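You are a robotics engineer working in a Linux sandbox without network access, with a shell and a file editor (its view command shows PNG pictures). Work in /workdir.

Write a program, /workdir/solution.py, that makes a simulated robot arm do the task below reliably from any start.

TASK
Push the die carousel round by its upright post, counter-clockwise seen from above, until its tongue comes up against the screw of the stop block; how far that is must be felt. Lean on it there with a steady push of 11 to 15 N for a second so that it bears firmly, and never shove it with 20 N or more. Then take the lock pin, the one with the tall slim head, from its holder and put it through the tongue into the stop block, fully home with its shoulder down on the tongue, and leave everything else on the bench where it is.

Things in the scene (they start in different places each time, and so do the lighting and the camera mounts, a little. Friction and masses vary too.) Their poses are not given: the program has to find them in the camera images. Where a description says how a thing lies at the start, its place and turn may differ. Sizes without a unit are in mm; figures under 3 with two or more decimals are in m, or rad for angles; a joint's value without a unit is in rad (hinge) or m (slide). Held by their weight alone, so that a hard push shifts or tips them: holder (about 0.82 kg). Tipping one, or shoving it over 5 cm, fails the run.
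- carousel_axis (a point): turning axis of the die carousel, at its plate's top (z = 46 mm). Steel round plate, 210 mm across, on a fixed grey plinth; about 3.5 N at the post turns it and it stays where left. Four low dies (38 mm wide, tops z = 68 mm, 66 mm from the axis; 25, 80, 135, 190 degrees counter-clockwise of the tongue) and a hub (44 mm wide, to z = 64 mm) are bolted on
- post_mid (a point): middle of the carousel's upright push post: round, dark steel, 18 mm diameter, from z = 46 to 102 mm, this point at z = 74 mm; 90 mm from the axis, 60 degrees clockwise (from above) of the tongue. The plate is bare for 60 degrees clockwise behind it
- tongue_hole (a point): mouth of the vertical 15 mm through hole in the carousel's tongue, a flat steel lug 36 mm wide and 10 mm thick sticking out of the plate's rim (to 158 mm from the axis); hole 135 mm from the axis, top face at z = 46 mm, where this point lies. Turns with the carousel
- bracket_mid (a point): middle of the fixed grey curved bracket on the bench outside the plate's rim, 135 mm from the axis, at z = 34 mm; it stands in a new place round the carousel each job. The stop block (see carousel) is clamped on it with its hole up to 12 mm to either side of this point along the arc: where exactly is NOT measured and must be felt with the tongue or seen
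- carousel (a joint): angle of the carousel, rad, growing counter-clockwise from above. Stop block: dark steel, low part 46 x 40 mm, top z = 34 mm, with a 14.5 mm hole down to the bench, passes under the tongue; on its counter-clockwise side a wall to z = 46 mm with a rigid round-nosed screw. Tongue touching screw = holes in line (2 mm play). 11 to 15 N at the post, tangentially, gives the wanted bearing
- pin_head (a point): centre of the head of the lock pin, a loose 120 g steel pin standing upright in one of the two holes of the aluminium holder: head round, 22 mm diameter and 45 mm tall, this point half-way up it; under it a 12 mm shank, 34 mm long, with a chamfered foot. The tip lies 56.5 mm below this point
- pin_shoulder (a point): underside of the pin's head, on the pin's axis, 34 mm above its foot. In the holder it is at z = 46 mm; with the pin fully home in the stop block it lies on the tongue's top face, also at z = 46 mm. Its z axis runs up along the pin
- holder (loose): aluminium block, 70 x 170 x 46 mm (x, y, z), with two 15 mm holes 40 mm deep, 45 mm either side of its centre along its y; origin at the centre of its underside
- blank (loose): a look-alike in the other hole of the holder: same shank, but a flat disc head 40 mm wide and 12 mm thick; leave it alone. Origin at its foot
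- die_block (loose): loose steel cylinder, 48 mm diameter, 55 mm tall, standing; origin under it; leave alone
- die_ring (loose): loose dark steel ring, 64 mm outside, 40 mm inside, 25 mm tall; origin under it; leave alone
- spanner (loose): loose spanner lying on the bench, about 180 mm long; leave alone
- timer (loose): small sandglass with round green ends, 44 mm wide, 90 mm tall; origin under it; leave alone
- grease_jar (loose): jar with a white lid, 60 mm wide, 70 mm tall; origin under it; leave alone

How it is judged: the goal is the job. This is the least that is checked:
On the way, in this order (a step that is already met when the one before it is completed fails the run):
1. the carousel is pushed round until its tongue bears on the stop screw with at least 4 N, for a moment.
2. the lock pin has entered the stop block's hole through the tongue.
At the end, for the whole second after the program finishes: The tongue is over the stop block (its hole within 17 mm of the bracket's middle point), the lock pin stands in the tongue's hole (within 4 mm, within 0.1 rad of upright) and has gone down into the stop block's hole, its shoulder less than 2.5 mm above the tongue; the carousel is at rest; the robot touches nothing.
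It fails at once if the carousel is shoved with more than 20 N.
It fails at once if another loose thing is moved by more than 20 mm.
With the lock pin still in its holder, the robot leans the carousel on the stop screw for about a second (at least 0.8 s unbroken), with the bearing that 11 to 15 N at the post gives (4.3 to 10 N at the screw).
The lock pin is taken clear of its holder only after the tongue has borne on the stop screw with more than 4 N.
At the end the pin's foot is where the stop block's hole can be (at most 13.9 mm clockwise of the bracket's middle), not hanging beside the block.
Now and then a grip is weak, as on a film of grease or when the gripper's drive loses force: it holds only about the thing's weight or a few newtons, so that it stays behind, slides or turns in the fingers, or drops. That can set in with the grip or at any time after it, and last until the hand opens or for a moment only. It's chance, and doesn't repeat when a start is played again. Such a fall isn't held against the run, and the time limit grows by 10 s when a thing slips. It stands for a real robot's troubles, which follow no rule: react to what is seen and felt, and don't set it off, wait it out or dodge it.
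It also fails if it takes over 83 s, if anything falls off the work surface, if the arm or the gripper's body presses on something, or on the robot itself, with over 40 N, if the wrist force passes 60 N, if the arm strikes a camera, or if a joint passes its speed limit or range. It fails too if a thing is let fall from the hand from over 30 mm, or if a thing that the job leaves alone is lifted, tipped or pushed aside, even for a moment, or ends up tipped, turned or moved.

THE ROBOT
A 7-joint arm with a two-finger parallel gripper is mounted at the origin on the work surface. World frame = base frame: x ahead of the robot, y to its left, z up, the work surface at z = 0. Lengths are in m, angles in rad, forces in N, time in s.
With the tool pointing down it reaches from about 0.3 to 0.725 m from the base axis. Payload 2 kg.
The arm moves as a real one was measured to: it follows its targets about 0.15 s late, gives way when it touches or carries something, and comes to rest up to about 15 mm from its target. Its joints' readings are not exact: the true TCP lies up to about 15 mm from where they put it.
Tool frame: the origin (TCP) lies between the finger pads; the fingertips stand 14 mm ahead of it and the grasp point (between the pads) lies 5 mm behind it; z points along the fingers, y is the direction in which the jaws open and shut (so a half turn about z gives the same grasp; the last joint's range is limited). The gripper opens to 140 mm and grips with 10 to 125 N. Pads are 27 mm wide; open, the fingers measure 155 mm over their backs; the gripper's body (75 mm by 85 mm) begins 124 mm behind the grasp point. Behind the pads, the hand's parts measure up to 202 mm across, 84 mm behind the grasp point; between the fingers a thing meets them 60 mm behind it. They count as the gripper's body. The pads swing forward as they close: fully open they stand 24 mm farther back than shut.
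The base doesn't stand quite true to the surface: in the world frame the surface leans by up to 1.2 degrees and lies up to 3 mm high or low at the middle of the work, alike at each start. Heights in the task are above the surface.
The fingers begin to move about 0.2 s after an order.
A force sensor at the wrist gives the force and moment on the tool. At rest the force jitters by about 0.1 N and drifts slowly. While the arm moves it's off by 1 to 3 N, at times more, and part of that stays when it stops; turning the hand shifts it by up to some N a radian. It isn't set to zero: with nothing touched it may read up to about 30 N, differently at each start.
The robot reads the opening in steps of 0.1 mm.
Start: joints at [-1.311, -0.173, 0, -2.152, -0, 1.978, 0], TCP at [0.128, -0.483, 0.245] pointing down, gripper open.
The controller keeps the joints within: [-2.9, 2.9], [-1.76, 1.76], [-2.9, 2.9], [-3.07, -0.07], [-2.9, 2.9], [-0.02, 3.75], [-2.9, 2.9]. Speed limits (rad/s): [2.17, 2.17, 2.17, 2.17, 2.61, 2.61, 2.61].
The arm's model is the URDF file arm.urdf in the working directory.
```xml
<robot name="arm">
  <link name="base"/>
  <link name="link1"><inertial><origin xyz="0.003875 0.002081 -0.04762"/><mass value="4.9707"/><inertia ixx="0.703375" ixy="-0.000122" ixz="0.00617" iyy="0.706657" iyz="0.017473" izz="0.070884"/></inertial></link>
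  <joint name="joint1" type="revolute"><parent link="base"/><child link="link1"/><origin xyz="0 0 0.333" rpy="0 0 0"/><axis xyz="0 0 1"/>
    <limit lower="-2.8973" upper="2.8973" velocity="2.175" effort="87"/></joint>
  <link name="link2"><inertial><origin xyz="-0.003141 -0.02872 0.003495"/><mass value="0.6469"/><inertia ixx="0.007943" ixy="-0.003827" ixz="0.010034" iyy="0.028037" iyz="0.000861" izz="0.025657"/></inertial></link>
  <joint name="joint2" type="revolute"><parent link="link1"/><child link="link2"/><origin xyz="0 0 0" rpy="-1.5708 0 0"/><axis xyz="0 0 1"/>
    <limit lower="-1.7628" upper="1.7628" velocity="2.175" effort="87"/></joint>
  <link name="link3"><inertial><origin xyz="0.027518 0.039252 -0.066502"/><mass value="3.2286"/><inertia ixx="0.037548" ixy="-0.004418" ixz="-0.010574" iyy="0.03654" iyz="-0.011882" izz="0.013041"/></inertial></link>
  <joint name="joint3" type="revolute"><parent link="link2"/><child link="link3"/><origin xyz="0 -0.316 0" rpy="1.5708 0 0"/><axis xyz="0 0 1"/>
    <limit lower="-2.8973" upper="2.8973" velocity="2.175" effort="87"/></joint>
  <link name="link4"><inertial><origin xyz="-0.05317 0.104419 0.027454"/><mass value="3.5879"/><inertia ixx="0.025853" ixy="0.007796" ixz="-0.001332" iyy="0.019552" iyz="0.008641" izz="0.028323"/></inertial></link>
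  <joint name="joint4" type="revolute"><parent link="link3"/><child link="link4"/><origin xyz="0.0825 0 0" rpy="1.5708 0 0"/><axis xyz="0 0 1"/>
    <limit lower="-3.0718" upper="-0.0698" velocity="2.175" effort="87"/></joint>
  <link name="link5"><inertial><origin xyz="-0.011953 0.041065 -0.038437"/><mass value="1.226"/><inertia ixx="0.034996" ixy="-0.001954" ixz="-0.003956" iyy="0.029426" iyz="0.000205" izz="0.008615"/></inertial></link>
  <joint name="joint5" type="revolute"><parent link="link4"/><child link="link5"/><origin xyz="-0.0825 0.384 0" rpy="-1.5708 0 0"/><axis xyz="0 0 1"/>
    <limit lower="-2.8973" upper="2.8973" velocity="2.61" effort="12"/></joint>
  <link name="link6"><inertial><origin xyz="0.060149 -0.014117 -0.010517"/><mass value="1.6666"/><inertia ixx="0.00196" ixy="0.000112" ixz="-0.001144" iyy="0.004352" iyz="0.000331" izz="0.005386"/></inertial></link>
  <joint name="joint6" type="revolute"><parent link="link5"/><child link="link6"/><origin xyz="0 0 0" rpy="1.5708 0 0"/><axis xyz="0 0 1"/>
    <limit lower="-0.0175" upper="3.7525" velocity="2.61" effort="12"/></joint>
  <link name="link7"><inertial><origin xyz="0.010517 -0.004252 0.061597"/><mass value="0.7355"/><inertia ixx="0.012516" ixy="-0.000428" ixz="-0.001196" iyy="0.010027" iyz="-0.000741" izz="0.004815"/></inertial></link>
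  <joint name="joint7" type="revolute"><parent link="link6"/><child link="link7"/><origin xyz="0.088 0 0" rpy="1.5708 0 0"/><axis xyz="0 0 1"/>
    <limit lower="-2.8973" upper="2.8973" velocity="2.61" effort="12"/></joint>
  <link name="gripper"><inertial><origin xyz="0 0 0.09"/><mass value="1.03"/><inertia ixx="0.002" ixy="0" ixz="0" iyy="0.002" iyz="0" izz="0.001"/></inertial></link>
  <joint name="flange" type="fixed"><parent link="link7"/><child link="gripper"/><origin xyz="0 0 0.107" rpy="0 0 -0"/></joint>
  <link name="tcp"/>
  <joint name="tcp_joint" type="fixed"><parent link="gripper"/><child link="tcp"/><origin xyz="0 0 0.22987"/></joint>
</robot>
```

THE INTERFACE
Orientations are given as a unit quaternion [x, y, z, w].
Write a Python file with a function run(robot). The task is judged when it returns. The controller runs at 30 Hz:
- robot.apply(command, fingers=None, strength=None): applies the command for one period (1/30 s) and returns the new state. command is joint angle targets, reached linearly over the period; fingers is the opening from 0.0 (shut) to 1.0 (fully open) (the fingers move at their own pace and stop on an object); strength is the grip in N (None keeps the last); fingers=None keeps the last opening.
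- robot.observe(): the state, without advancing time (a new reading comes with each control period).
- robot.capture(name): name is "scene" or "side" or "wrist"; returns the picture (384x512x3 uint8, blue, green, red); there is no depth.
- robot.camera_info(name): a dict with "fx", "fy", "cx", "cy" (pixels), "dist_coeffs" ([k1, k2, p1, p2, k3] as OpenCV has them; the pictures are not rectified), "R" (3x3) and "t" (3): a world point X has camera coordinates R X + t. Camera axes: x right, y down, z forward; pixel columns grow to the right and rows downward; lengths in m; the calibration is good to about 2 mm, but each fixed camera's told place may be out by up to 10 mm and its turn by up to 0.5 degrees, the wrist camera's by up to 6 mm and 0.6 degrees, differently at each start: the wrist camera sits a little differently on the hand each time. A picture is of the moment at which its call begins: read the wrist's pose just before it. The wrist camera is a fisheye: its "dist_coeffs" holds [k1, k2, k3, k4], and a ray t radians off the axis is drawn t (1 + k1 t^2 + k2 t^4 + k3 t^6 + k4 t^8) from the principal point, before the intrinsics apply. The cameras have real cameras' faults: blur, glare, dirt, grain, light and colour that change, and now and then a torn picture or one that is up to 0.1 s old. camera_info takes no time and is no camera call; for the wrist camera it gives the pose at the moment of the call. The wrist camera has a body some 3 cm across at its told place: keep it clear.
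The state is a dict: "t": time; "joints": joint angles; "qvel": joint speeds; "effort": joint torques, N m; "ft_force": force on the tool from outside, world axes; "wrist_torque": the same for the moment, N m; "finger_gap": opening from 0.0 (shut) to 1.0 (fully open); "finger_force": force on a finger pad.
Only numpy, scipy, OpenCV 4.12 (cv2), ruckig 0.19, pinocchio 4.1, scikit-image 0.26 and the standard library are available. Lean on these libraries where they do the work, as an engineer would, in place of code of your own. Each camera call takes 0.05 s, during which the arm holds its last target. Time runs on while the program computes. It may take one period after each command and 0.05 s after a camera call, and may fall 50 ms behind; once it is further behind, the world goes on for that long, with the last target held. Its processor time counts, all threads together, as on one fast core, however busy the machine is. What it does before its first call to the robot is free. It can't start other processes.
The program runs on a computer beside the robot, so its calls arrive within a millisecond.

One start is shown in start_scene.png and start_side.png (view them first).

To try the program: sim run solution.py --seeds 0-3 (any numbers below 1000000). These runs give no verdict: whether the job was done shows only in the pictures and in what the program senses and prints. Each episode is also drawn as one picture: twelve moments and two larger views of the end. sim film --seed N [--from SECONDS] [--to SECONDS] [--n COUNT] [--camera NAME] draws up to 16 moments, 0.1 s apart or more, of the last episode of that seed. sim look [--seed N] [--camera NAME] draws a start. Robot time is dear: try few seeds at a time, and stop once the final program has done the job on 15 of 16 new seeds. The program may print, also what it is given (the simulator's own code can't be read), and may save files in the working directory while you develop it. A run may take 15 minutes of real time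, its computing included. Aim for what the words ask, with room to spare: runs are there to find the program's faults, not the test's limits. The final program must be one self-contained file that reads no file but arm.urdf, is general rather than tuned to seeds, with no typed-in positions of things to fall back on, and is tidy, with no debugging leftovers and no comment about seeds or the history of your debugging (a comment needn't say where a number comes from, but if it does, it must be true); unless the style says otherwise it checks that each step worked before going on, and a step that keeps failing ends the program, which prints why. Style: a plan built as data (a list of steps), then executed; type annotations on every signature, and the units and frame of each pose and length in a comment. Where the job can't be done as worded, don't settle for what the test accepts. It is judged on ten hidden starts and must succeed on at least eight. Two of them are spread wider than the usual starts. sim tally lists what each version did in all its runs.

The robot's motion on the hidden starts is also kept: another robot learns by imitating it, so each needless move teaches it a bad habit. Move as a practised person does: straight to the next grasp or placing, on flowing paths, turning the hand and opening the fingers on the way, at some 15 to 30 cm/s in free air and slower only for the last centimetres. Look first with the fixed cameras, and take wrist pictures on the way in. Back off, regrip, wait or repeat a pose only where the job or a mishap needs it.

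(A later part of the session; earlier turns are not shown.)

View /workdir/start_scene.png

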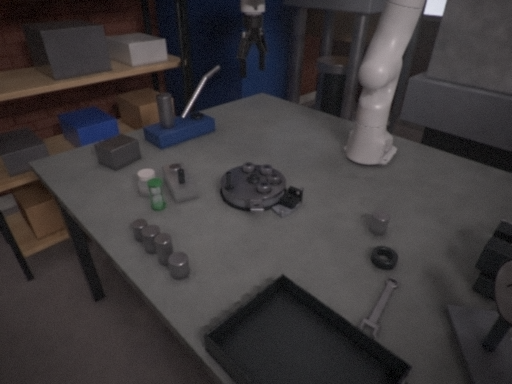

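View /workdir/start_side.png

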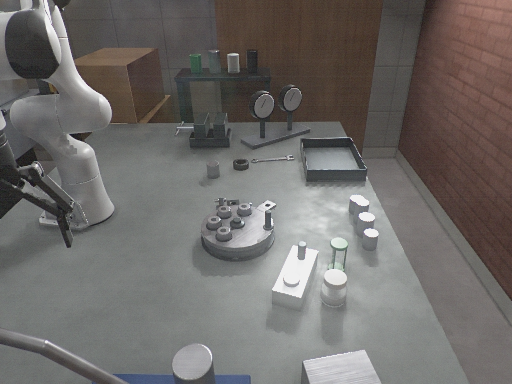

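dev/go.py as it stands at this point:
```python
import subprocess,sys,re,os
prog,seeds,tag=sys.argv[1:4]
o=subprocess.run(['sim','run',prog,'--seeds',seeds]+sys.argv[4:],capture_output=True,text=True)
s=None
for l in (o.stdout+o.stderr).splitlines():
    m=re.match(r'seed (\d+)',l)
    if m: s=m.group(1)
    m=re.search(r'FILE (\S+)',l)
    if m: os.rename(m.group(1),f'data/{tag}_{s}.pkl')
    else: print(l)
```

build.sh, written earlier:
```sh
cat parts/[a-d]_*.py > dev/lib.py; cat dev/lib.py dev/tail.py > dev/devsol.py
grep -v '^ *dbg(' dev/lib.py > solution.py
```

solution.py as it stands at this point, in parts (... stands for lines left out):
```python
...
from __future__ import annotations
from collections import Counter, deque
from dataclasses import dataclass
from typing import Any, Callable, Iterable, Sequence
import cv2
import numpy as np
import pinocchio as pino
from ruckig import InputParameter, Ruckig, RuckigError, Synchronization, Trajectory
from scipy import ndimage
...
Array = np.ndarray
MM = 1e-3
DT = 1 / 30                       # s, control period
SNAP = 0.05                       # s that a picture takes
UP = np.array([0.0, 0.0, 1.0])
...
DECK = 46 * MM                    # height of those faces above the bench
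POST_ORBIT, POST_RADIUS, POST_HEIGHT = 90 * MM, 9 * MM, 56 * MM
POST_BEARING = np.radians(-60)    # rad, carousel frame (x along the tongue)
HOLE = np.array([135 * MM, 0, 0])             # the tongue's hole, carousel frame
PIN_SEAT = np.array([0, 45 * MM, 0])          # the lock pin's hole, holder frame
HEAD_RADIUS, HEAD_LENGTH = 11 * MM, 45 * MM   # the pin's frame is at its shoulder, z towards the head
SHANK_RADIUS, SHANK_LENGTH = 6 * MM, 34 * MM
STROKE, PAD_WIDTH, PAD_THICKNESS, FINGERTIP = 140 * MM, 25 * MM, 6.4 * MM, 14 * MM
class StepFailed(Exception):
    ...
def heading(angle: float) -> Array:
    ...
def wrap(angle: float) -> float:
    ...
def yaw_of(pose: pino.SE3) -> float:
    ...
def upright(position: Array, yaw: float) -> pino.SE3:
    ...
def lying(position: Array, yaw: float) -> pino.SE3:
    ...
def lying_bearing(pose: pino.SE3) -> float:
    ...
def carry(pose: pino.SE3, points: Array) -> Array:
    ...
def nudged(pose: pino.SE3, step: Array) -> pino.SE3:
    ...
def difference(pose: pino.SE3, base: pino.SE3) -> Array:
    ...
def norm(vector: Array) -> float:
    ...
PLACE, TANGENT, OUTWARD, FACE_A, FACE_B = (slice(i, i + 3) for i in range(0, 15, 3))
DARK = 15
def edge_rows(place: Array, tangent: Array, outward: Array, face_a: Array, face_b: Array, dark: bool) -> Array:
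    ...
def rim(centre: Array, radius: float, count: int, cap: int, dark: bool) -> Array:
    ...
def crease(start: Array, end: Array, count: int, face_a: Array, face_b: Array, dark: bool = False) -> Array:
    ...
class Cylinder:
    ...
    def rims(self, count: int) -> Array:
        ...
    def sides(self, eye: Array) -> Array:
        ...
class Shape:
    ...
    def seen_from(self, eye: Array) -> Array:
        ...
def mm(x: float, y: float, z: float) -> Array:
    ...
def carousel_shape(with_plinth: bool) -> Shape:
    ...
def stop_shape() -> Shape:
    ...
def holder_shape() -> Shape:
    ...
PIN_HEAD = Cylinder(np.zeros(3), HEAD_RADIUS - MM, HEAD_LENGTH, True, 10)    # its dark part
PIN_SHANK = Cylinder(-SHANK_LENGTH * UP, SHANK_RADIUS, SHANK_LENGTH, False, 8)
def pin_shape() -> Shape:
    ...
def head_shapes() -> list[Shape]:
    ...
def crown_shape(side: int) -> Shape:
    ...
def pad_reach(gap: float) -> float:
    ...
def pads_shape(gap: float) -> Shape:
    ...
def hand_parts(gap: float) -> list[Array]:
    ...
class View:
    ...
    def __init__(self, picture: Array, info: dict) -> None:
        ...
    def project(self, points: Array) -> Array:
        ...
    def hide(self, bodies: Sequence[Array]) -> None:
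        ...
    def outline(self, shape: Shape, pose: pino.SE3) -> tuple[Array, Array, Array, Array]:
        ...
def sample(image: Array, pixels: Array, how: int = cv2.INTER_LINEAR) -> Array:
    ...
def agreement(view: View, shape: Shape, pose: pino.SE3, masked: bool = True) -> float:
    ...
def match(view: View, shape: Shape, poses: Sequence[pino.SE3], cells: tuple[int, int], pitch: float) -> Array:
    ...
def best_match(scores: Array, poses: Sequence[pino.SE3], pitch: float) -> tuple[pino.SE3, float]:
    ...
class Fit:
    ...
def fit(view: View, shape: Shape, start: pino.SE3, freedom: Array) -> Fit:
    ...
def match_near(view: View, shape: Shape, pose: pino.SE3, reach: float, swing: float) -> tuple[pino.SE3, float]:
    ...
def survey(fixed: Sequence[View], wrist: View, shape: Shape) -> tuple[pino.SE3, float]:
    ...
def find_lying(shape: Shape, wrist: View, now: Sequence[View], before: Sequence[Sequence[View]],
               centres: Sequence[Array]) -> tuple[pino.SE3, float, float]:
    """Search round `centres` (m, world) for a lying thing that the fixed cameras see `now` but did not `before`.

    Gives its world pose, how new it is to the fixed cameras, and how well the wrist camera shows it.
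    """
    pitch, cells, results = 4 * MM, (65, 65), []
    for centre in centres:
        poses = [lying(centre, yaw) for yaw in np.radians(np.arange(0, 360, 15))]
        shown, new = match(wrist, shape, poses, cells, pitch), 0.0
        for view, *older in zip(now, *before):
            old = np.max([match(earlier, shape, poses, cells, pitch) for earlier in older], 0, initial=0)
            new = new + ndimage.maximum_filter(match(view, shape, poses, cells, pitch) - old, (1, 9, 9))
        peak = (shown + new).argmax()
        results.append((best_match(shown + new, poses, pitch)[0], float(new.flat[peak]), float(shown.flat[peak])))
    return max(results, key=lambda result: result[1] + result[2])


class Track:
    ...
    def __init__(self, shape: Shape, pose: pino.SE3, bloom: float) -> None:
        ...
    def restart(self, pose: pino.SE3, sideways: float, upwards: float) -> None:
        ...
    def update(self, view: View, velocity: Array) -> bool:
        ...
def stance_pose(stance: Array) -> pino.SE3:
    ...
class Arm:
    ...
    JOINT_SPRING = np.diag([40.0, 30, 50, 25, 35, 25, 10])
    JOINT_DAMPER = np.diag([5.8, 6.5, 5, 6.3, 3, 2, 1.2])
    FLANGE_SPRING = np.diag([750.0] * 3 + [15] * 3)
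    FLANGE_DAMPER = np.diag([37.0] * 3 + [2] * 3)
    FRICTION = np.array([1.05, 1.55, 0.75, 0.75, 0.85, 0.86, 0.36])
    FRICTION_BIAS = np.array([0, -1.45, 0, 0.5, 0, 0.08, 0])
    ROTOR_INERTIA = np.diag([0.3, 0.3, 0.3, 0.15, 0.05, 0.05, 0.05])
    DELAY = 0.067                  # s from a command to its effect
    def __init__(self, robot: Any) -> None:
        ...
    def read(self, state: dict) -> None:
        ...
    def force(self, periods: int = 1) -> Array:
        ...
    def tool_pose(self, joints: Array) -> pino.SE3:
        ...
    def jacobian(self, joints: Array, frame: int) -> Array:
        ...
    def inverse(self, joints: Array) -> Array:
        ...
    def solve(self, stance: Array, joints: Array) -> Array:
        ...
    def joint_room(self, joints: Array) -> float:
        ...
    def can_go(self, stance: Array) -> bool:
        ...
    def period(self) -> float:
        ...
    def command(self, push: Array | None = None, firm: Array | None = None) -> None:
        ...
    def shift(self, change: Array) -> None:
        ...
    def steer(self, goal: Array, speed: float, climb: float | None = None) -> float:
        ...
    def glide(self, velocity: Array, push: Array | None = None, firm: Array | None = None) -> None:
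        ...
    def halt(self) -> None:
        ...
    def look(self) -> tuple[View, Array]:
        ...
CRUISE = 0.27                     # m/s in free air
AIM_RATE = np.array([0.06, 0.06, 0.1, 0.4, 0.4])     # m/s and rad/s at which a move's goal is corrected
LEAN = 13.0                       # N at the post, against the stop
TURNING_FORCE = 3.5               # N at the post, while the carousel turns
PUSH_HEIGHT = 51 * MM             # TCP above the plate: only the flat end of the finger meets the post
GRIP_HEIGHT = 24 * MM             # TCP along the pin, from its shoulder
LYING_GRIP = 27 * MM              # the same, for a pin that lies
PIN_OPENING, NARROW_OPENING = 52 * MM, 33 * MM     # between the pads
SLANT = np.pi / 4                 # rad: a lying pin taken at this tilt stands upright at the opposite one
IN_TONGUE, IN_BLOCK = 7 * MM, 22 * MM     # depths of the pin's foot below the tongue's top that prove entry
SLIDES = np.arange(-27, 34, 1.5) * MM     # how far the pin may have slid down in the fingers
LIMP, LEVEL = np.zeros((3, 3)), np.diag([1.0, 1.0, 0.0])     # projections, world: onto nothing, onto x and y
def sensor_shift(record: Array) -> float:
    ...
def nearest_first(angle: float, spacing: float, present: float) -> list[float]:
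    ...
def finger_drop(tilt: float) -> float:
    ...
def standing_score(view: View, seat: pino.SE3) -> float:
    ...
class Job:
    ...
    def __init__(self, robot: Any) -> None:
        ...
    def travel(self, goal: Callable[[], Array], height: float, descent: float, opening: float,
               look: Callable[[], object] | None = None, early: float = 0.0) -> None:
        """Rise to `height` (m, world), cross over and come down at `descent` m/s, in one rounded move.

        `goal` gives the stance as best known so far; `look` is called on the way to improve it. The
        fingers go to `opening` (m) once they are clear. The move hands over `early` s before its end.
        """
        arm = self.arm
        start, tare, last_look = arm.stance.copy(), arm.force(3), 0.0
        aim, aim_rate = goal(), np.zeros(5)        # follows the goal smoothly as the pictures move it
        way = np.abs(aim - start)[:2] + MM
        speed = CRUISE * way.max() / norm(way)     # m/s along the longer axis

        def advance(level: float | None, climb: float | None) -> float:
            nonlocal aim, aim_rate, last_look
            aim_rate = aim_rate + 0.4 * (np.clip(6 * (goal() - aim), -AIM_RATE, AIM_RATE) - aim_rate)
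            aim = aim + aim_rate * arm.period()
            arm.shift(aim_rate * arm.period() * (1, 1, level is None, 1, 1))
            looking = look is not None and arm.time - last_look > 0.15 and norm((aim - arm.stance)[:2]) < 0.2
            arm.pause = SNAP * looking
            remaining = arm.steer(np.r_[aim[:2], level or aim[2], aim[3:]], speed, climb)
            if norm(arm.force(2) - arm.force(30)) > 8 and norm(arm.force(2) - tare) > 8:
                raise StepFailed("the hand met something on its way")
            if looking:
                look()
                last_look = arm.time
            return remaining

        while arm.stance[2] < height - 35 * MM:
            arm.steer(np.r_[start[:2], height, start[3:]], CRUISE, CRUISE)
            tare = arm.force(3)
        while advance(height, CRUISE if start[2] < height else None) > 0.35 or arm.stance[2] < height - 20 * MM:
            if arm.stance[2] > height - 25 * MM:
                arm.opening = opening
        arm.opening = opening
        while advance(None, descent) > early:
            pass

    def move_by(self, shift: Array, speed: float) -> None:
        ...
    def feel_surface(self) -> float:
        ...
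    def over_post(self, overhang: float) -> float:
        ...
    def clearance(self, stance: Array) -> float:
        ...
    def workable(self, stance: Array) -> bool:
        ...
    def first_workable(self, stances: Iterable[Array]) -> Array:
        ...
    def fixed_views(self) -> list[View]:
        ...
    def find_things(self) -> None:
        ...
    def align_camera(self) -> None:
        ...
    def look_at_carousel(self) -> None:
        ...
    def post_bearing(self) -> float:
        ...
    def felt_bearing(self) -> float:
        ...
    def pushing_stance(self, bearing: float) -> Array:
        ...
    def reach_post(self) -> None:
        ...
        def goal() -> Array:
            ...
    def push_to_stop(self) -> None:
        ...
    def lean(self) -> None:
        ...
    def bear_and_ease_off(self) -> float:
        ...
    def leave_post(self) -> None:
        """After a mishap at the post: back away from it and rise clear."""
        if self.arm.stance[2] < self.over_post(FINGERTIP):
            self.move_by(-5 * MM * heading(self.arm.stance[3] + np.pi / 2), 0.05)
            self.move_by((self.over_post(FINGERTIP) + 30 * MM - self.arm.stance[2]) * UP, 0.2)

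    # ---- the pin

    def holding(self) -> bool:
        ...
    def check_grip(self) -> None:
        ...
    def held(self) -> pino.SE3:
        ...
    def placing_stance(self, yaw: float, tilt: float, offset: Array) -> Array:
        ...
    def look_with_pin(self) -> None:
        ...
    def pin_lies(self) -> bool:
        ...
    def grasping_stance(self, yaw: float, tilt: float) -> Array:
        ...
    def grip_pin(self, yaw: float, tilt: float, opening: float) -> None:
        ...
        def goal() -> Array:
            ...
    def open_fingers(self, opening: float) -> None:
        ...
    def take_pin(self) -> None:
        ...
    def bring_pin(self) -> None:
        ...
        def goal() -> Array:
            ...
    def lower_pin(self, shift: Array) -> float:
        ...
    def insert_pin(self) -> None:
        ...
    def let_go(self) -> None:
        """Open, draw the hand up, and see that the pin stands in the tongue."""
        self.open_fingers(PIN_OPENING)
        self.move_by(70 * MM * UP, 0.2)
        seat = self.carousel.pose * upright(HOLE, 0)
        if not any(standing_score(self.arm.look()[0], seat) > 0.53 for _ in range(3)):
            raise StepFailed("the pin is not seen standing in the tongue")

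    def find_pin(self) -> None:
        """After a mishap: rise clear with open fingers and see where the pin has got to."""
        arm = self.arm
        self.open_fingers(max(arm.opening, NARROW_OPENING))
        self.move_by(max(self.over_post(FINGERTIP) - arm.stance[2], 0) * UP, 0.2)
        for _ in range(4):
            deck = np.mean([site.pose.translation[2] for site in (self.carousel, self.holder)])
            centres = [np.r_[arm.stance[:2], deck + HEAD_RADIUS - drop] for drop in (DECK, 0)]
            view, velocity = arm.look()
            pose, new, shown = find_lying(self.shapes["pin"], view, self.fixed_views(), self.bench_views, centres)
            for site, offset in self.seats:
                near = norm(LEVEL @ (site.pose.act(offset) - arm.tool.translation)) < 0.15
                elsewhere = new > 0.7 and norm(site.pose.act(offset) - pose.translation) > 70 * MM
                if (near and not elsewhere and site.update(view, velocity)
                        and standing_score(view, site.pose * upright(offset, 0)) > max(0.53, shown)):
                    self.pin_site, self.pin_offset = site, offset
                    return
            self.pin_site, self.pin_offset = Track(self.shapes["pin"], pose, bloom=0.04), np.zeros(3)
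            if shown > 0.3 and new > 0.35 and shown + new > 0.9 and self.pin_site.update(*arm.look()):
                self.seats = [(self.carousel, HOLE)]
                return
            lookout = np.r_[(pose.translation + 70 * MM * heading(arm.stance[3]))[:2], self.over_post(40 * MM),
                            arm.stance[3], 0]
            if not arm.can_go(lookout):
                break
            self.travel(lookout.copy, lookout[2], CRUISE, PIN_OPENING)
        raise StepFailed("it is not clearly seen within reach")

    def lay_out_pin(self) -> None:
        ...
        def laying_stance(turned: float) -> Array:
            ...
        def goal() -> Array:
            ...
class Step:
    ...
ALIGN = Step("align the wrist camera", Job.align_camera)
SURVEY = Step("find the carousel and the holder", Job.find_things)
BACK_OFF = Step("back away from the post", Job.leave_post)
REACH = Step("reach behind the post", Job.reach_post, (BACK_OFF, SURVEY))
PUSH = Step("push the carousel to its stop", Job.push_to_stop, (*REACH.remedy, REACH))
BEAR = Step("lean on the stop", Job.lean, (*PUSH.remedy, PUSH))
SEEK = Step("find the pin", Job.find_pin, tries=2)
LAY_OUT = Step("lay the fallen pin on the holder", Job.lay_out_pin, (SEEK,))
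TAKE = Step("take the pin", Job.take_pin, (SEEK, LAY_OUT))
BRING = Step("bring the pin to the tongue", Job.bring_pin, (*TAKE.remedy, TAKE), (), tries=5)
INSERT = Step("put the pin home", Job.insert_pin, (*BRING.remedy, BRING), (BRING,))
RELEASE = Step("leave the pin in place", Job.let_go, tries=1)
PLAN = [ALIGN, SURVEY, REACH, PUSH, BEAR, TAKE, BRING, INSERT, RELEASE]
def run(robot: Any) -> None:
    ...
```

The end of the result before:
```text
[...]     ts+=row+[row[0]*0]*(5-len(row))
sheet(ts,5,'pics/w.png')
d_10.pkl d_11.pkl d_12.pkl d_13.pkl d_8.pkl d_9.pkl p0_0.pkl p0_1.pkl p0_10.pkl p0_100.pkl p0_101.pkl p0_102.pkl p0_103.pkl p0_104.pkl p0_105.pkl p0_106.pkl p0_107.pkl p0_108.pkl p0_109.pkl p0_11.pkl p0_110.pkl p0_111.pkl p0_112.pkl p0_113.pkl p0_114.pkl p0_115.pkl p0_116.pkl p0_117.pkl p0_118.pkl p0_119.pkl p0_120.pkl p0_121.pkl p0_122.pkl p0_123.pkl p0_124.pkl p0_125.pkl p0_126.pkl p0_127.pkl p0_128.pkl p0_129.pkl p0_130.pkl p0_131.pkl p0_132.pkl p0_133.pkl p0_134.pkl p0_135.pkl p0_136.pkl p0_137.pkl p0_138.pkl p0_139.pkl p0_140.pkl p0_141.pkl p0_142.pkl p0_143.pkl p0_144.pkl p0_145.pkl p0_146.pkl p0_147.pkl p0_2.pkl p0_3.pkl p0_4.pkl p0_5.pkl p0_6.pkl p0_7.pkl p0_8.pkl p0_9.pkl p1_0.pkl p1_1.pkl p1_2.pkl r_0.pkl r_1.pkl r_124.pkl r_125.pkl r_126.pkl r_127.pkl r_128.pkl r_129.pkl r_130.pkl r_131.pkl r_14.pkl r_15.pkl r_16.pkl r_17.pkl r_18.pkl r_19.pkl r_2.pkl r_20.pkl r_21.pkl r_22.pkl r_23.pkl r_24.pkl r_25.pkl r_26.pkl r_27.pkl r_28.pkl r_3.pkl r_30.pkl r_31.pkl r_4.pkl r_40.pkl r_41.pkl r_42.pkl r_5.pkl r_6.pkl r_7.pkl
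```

```bash
cd /workdir && sim film --seed 40 --from 13.1 --to 15.3 --n 12 --camera side; sim film --seed 43 --from 14.3 --to 16.5 --n 12 --camera side
```

```text
picture: /workdir/pics/part_1_40.png
picture: /workdir/pics/part_2_43.png
```

View /workdir/pics/part_1_40.png

View /workdir/pics/part_2_43.png

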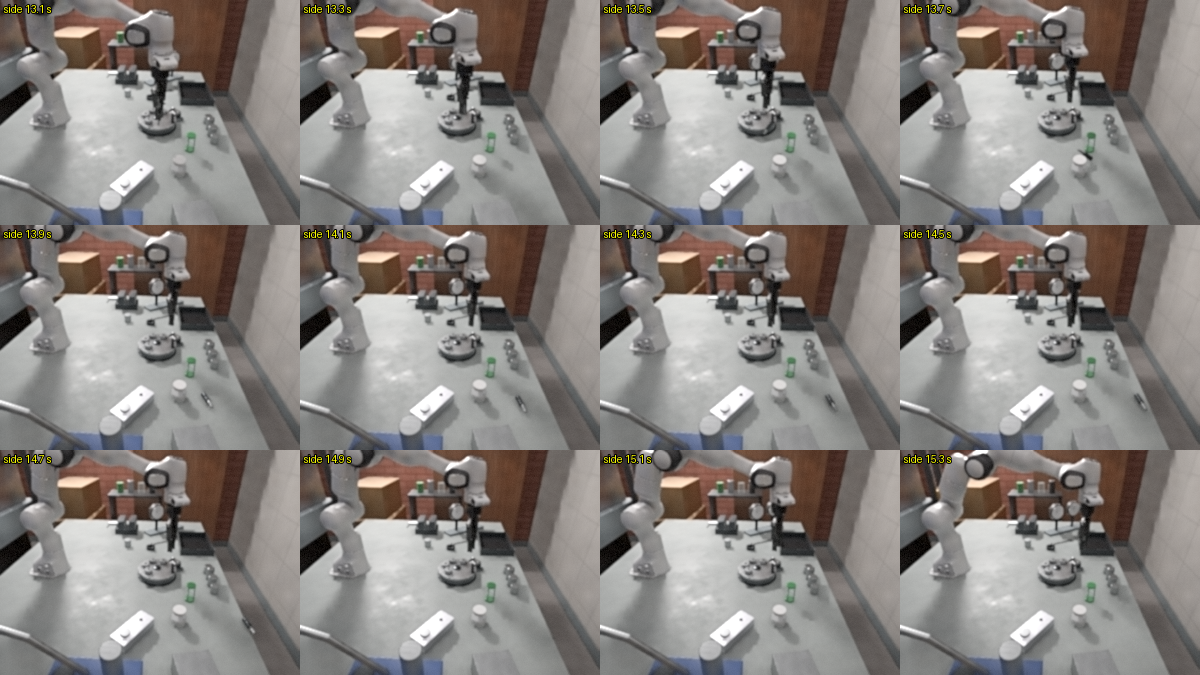

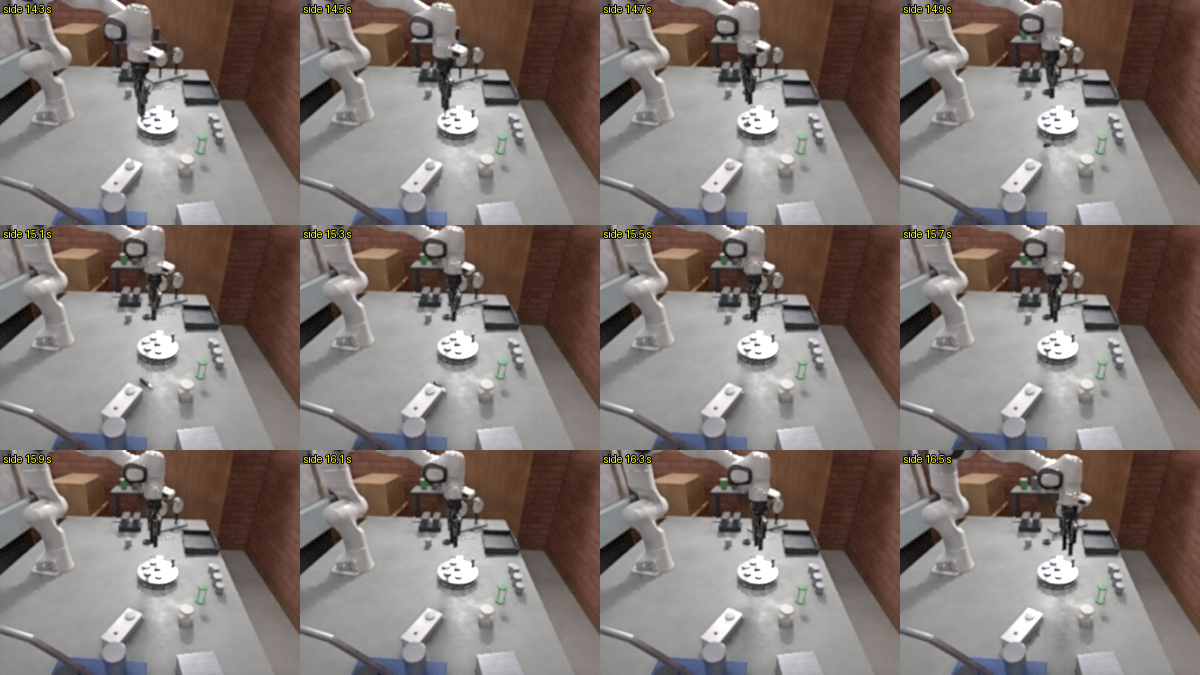

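```bash
cd /workdir && python3 - <<'E'
import pickle,glob,numpy as np,sys
sys.path.insert(0,'dev')
for f in sorted(glob.glob('data/r_*.pkl')):
    d=pickle.load(open(f,'rb'));L=d['log'];t=np.array([l[2]['t'] for l in L]);F=np.array([l[2]['ft_force'] for l in L]);o=[]
    for tt,a in d['msg']:
        if a[0] in('grip','lean'):
            k=np.searchsorted(t,tt);
            if k+5<len(t): o.append('%s %.1f'%(a[0],np.linalg.norm(F[k:k+25]-F[k-2:k+1].mean(0),axis=1).max()))
    print(f[7:-4],*o,end=' | ')
E
python3 - <<'E'
def sub(f,*pairs):
    s=open(f).read()
    for a,b in pairs:
        assert s.count(a)==1,(a,s.count(a))
        s=s.replace(a,b)
    open(f,'w').write(s)
sub('/workdir/parts/d_job.py',
('''            arm.steer(np.r_[start[:2], height, start[3:]], CRUISE, CRUISE)
            tare = arm.force(3)
''','''            arm.steer(np.r_[start[:2], height, start[3:]], CRUISE, CRUISE)
            if (tare - arm.force())[2] > 10:
                raise StepFailed("something holds the hand down")
        tare = arm.force(3)
'''),
('''            view, velocity = arm.look()
            pose, new, shown = find_lying(self.shapes["pin"], view, self.fixed_views(), self.bench_views, centres)
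''','''            (view, velocity), fixed = arm.look(), self.fixed_views()
            for picture in (view, *fixed):
                picture.hide([carry(self.carousel.pose, round_post.rims(8)[:, PLACE])])
            pose, new, shown = find_lying(self.shapes["pin"], view, fixed, self.bench_views, centres)
'''),
('''* UP, 0.2)
        for _ in range(4):
            deck''','''* UP, 0.2)
        round_post = Cylinder(POST_ORBIT * heading(POST_BEARING), 20 * MM, 66 * MM, True, 0)   # it looks like the pin
        for _ in range(4):
            deck'''),
('''        """Open, draw the hand up, and see that the pin stands in the tongue."""
        self.open_fingers(PIN_OPENING)
        self.move_by(70 * MM * UP, 0.2)
''','''        """Open, draw the hand up until it points down from above, and see that the pin stands in the tongue."""
        self.open_fingers(PIN_OPENING)
        above = np.r_[self.arm.stance[:3] + 70 * MM * UP, self.arm.stance[3], 0]
        while self.arm.steer(above, 0.2, 0.2):
            pass
'''))
sub('/workdir/parts/b_vision.py',("4 * MM, (65, 65), []","4 * MM, (65, 100), []"))
E
cd /workdir; sh dev/build.sh; awk 'length>120' solution.py; echo; python3 dev/go.py dev/injsol.py 42-43 r | grep -vE "mount|survey|printed"
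```

```text
0 lean 3.9 | 1 lean 3.9 grip 3.9 | 124 lean 2.5 grip 4.6 | 125 lean 3.0 grip 3.4 grip 3.6 | 126 lean 2.4 grip 3.9 | 127 lean 3.0 grip 4.8 | 128 lean 2.2 grip 4.1 | 129 lean 2.2 grip 3.5 | 130 lean 2.9 grip 3.7 | 131 lean 3.6 grip 4.4 | 14 lean 2.2 grip 4.4 grip 9.2 grip 11.2 grip 16.7 | 15 lean 3.3 grip 4.2 grip 8.5 grip 12.7 | 16 lean 3.1 grip 5.5 grip 11.7 grip 5.0 | 17 lean 3.6 grip 5.3 | 18 lean 2.6 grip 5.4 | 19 lean 2.6 grip 4.7 grip 5.1 grip 6.8 | 2 lean 5.0 grip 3.5 | 20 lean 3.4 grip 4.5 grip 10.2 grip 6.5 grip 6.1 | 21 lean 2.6 grip 4.9 | 22 lean 2.5 grip 5.1 grip 5.2 | 23 lean 2.7 grip 6.1 grip 5.8 | 24 lean 2.4 grip 6.5 grip 6.6 | 25 lean 2.3 grip 5.0 | 26 lean 4.3 grip 4.4 | 27 lean 2.4 grip 4.5 grip 6.2 | 28 lean 4.2 grip 4.6 grip 7.8 | 3 lean 2.6 grip 3.9 | 30 lean 2.1 grip 2.1 grip 7.0 | 31 lean 2.2 grip 3.7 grip 5.2 | 4 lean 1.7 grip 3.7 | 40 lean 2.4 grip 4.6 | 41 lean 2.5 grip 5.4 | 42 lean 2.5 grip 4.9 grip 7.4 grip 5.2 | 5 lean 3.4 grip 3.9 | 6 lean 4.2 grip 6.1 | 7 lean 2.1 grip 4.8 | 
seed 42: ran (50.46 s, 3.21 s of it while the program computed)
  peaks (forces smoothed over 0.04 s; joint_speed as a share of its limit): {'wrist_N': 13.62, 'joint_speed': 0.5}
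    MODE drop 0.783558307433126
    4.06 stop [88.275 87.06  86.846 86.961 87.041]
    6.96 felt 87.169 -0.201 3.989 0.214
    9.32 lean 13.592 [-8.626 10.521  0.818] [-4.218 10.754 -3.102]
    9.3 s: leaned on the stop with 13.6 N.
    12.06 grip 19.550 58.816 [-0.443 -0.092  0.57 ] [ 0.02  -0.001 -1.   ] 0.698
    13.5 s: could not bring the pin to the tongue: it slipped out of the fingers.
    14.34 lying [ 0.454 -0.121  0.01 ] [-0.866 -0.5    0.   ] 0.724 0.375
    18.42 grip 3.680 40.982 [ 1.349 -0.649  3.561] [-1.     0.029  0.   ] 0.402
    18.4 s: could not lay the fallen pin on the holder: the fingers did not close on its head.
    19.97 lying [ 0.466 -0.147  0.01 ] [-0.966  0.259  0.   ] 0.766 0.257
    21.30 lying [ 0.47  -0.152  0.01 ] [-0.966  0.259  0.   ] 0.762 0.239
    21.99 lying [ 0.467 -0.152  0.01 ] [-0.966  0.259  0.   ] 0.770 0.253
    22.72 lying [ 0.467 -0.153  0.01 ] [-0.966  0.259  0.   ] 0.768 0.270
    23.2 s: could not find the pin: it is not clearly seen within reach.
    23.34 lying [ 0.447 -0.11   0.01 ] [-0.259 -0.966  0.   ] 0.636 0.394
    27.37 grip 19.665 37.199 [ 2.185 -0.184  3.09 ] [-1.    -0.024 -0.001] 1.248
    40.30 grip 17.940 59.869 [ 4.665 -1.376  5.967] [ 0.707 -0.022 -0.707] 1.237
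    44.48 over 1.237 -0.786 33.000 0.000 8
    46.55 lowered [-3.105 -0.256 30.352] [-0.747 -0.195  4.306] 59.736
    46.5 s: the pin came to bear 30 mm down.
    48.67 stands 0.547 0.397
    48.7 s: the carousel is on its stop and the lock pin is home.
seed 43: ran (24.24 s, 3.88 s of it while the program computed)
  peaks (forces smoothed over 0.04 s; joint_speed as a share of its limit): {'wrist_N': 13.32, 'joint_speed': 0.38}
    MODE drop 1.8730558036250207
    3.85 stop [79.95  79.812 78.914 79.104 56.191]
    6.62 felt 79.220 -0.181 4.036 0.383
    8.92 lean 13.640 [-6.598 11.958  1.014] [-2.298 10.639 -3.092]
    8.9 s: leaned on the stop with 13.6 N.
    12.32 grip 19.435 58.967 [-0.169 -0.355  1.034] [ 0.023 -0.003 -1.   ] 0.505
    14.8 s: could not bring the pin to the tongue: it slipped out of the fingers.
    15.65 lying [ 0.539 -0.127  0.057] [0. 1. 0.] 0.488 0.371
    15.65 stands 0.000 0.000
    16.85 lying [ 0.517 -0.113  0.057] [0.866 0.5   0.   ] 0.424 0.291
    17.79 lying [ 0.534 -0.103  0.057] [-0. -1.  0.] 0.463 0.315
    17.79 stands 0.229 0.102
    18.69 lying [ 0.535 -0.105  0.057] [-0. -1.  0.] 0.490 0.321
    18.69 stands 0.240 0.290
    19.2 s: could not find the pin: it is not clearly seen within reach.
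    19.40 lying [ 0.536 -0.135  0.058] [0. 1. 0.] 0.515 0.274
    19.40 stands 0.230 0.297
    20.38 lying [ 0.546 -0.129  0.058] [-1.  0.  0.] 0.545 0.209
    21.19 lying [ 0.535 -0.136  0.058] [0. 1. 0.] 0.476 0.325
    22.01 lying [ 0.536 -0.13   0.058] [0. 1. 0.] 0.457 0.268
    22.6 s: could not find the pin: it is not clearly seen within reach.
    No tries are left for this step: giving up.
seed 42 drawn, picture: /workdir/pics/film_121_42.png
seed 43 drawn, picture: /workdir/pics/film_121_43.png
2 run
```

```bash
cd /workdir && sed -i 's/if (tare - arm.force())\[2\] > 10:/if (tare - arm.force())[2] > 18:/' parts/d_job.py && sh dev/build.sh && md5sum solution.py && sim run solution.py --seeds 200-203
```

```text
5f52cb56313a5f598fbc63a1a7f0d134  solution.py
seed 200: ran (20.71 s, 0.92 s of it while the program computed)
  peaks (forces smoothed over 0.04 s; joint_speed as a share of its limit): {'wrist_N': 13.2, 'joint_speed': 0.41}
  printed:
    9.5 s: leaned on the stop with 13.3 N.
    18.2 s: the pin came to bear 37 mm down.
    19.4 s: the carousel is on its stop and the lock pin is home.
seed 201: ran (19.33 s, 0.78 s of it while the program computed)
  peaks (forces smoothed over 0.04 s; joint_speed as a share of its limit): {'wrist_N': 13.15, 'joint_speed': 0.39}
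  printed:
    9.2 s: leaned on the stop with 13.2 N.
    16.9 s: the pin came to bear 35 mm down.
    18.0 s: the carousel is on its stop and the lock pin is home.
seed 202: ran (19.15 s, 0.8 s of it while the program computed)
  peaks (forces smoothed over 0.04 s; joint_speed as a share of its limit): {'wrist_N': 13.32, 'joint_speed': 0.39}
  printed:
    8.8 s: leaned on the stop with 13.4 N.
    16.7 s: the pin came to bear 35 mm down.
    17.9 s: the carousel is on its stop and the lock pin is home.
seed 203: ran (18.74 s, 0.76 s of it while the program computed)
  peaks (forces smoothed over 0.04 s; joint_speed as a share of its limit): {'wrist_N': 12.57, 'joint_speed': 0.41}
  printed:
    8.7 s: leaned on the stop with 12.6 N.
    16.3 s: the pin came to bear 34 mm down.
    17.4 s: the carousel is on its stop and the lock pin is home.
seed 200 drawn, picture: /workdir/pics/film_125_200.png
seed 201 drawn, picture: /workdir/pics/film_125_201.png
seed 202 drawn, picture: /workdir/pics/film_125_202.png
seed 203 drawn, picture: /workdir/pics/film_125_203.png
4 run
```

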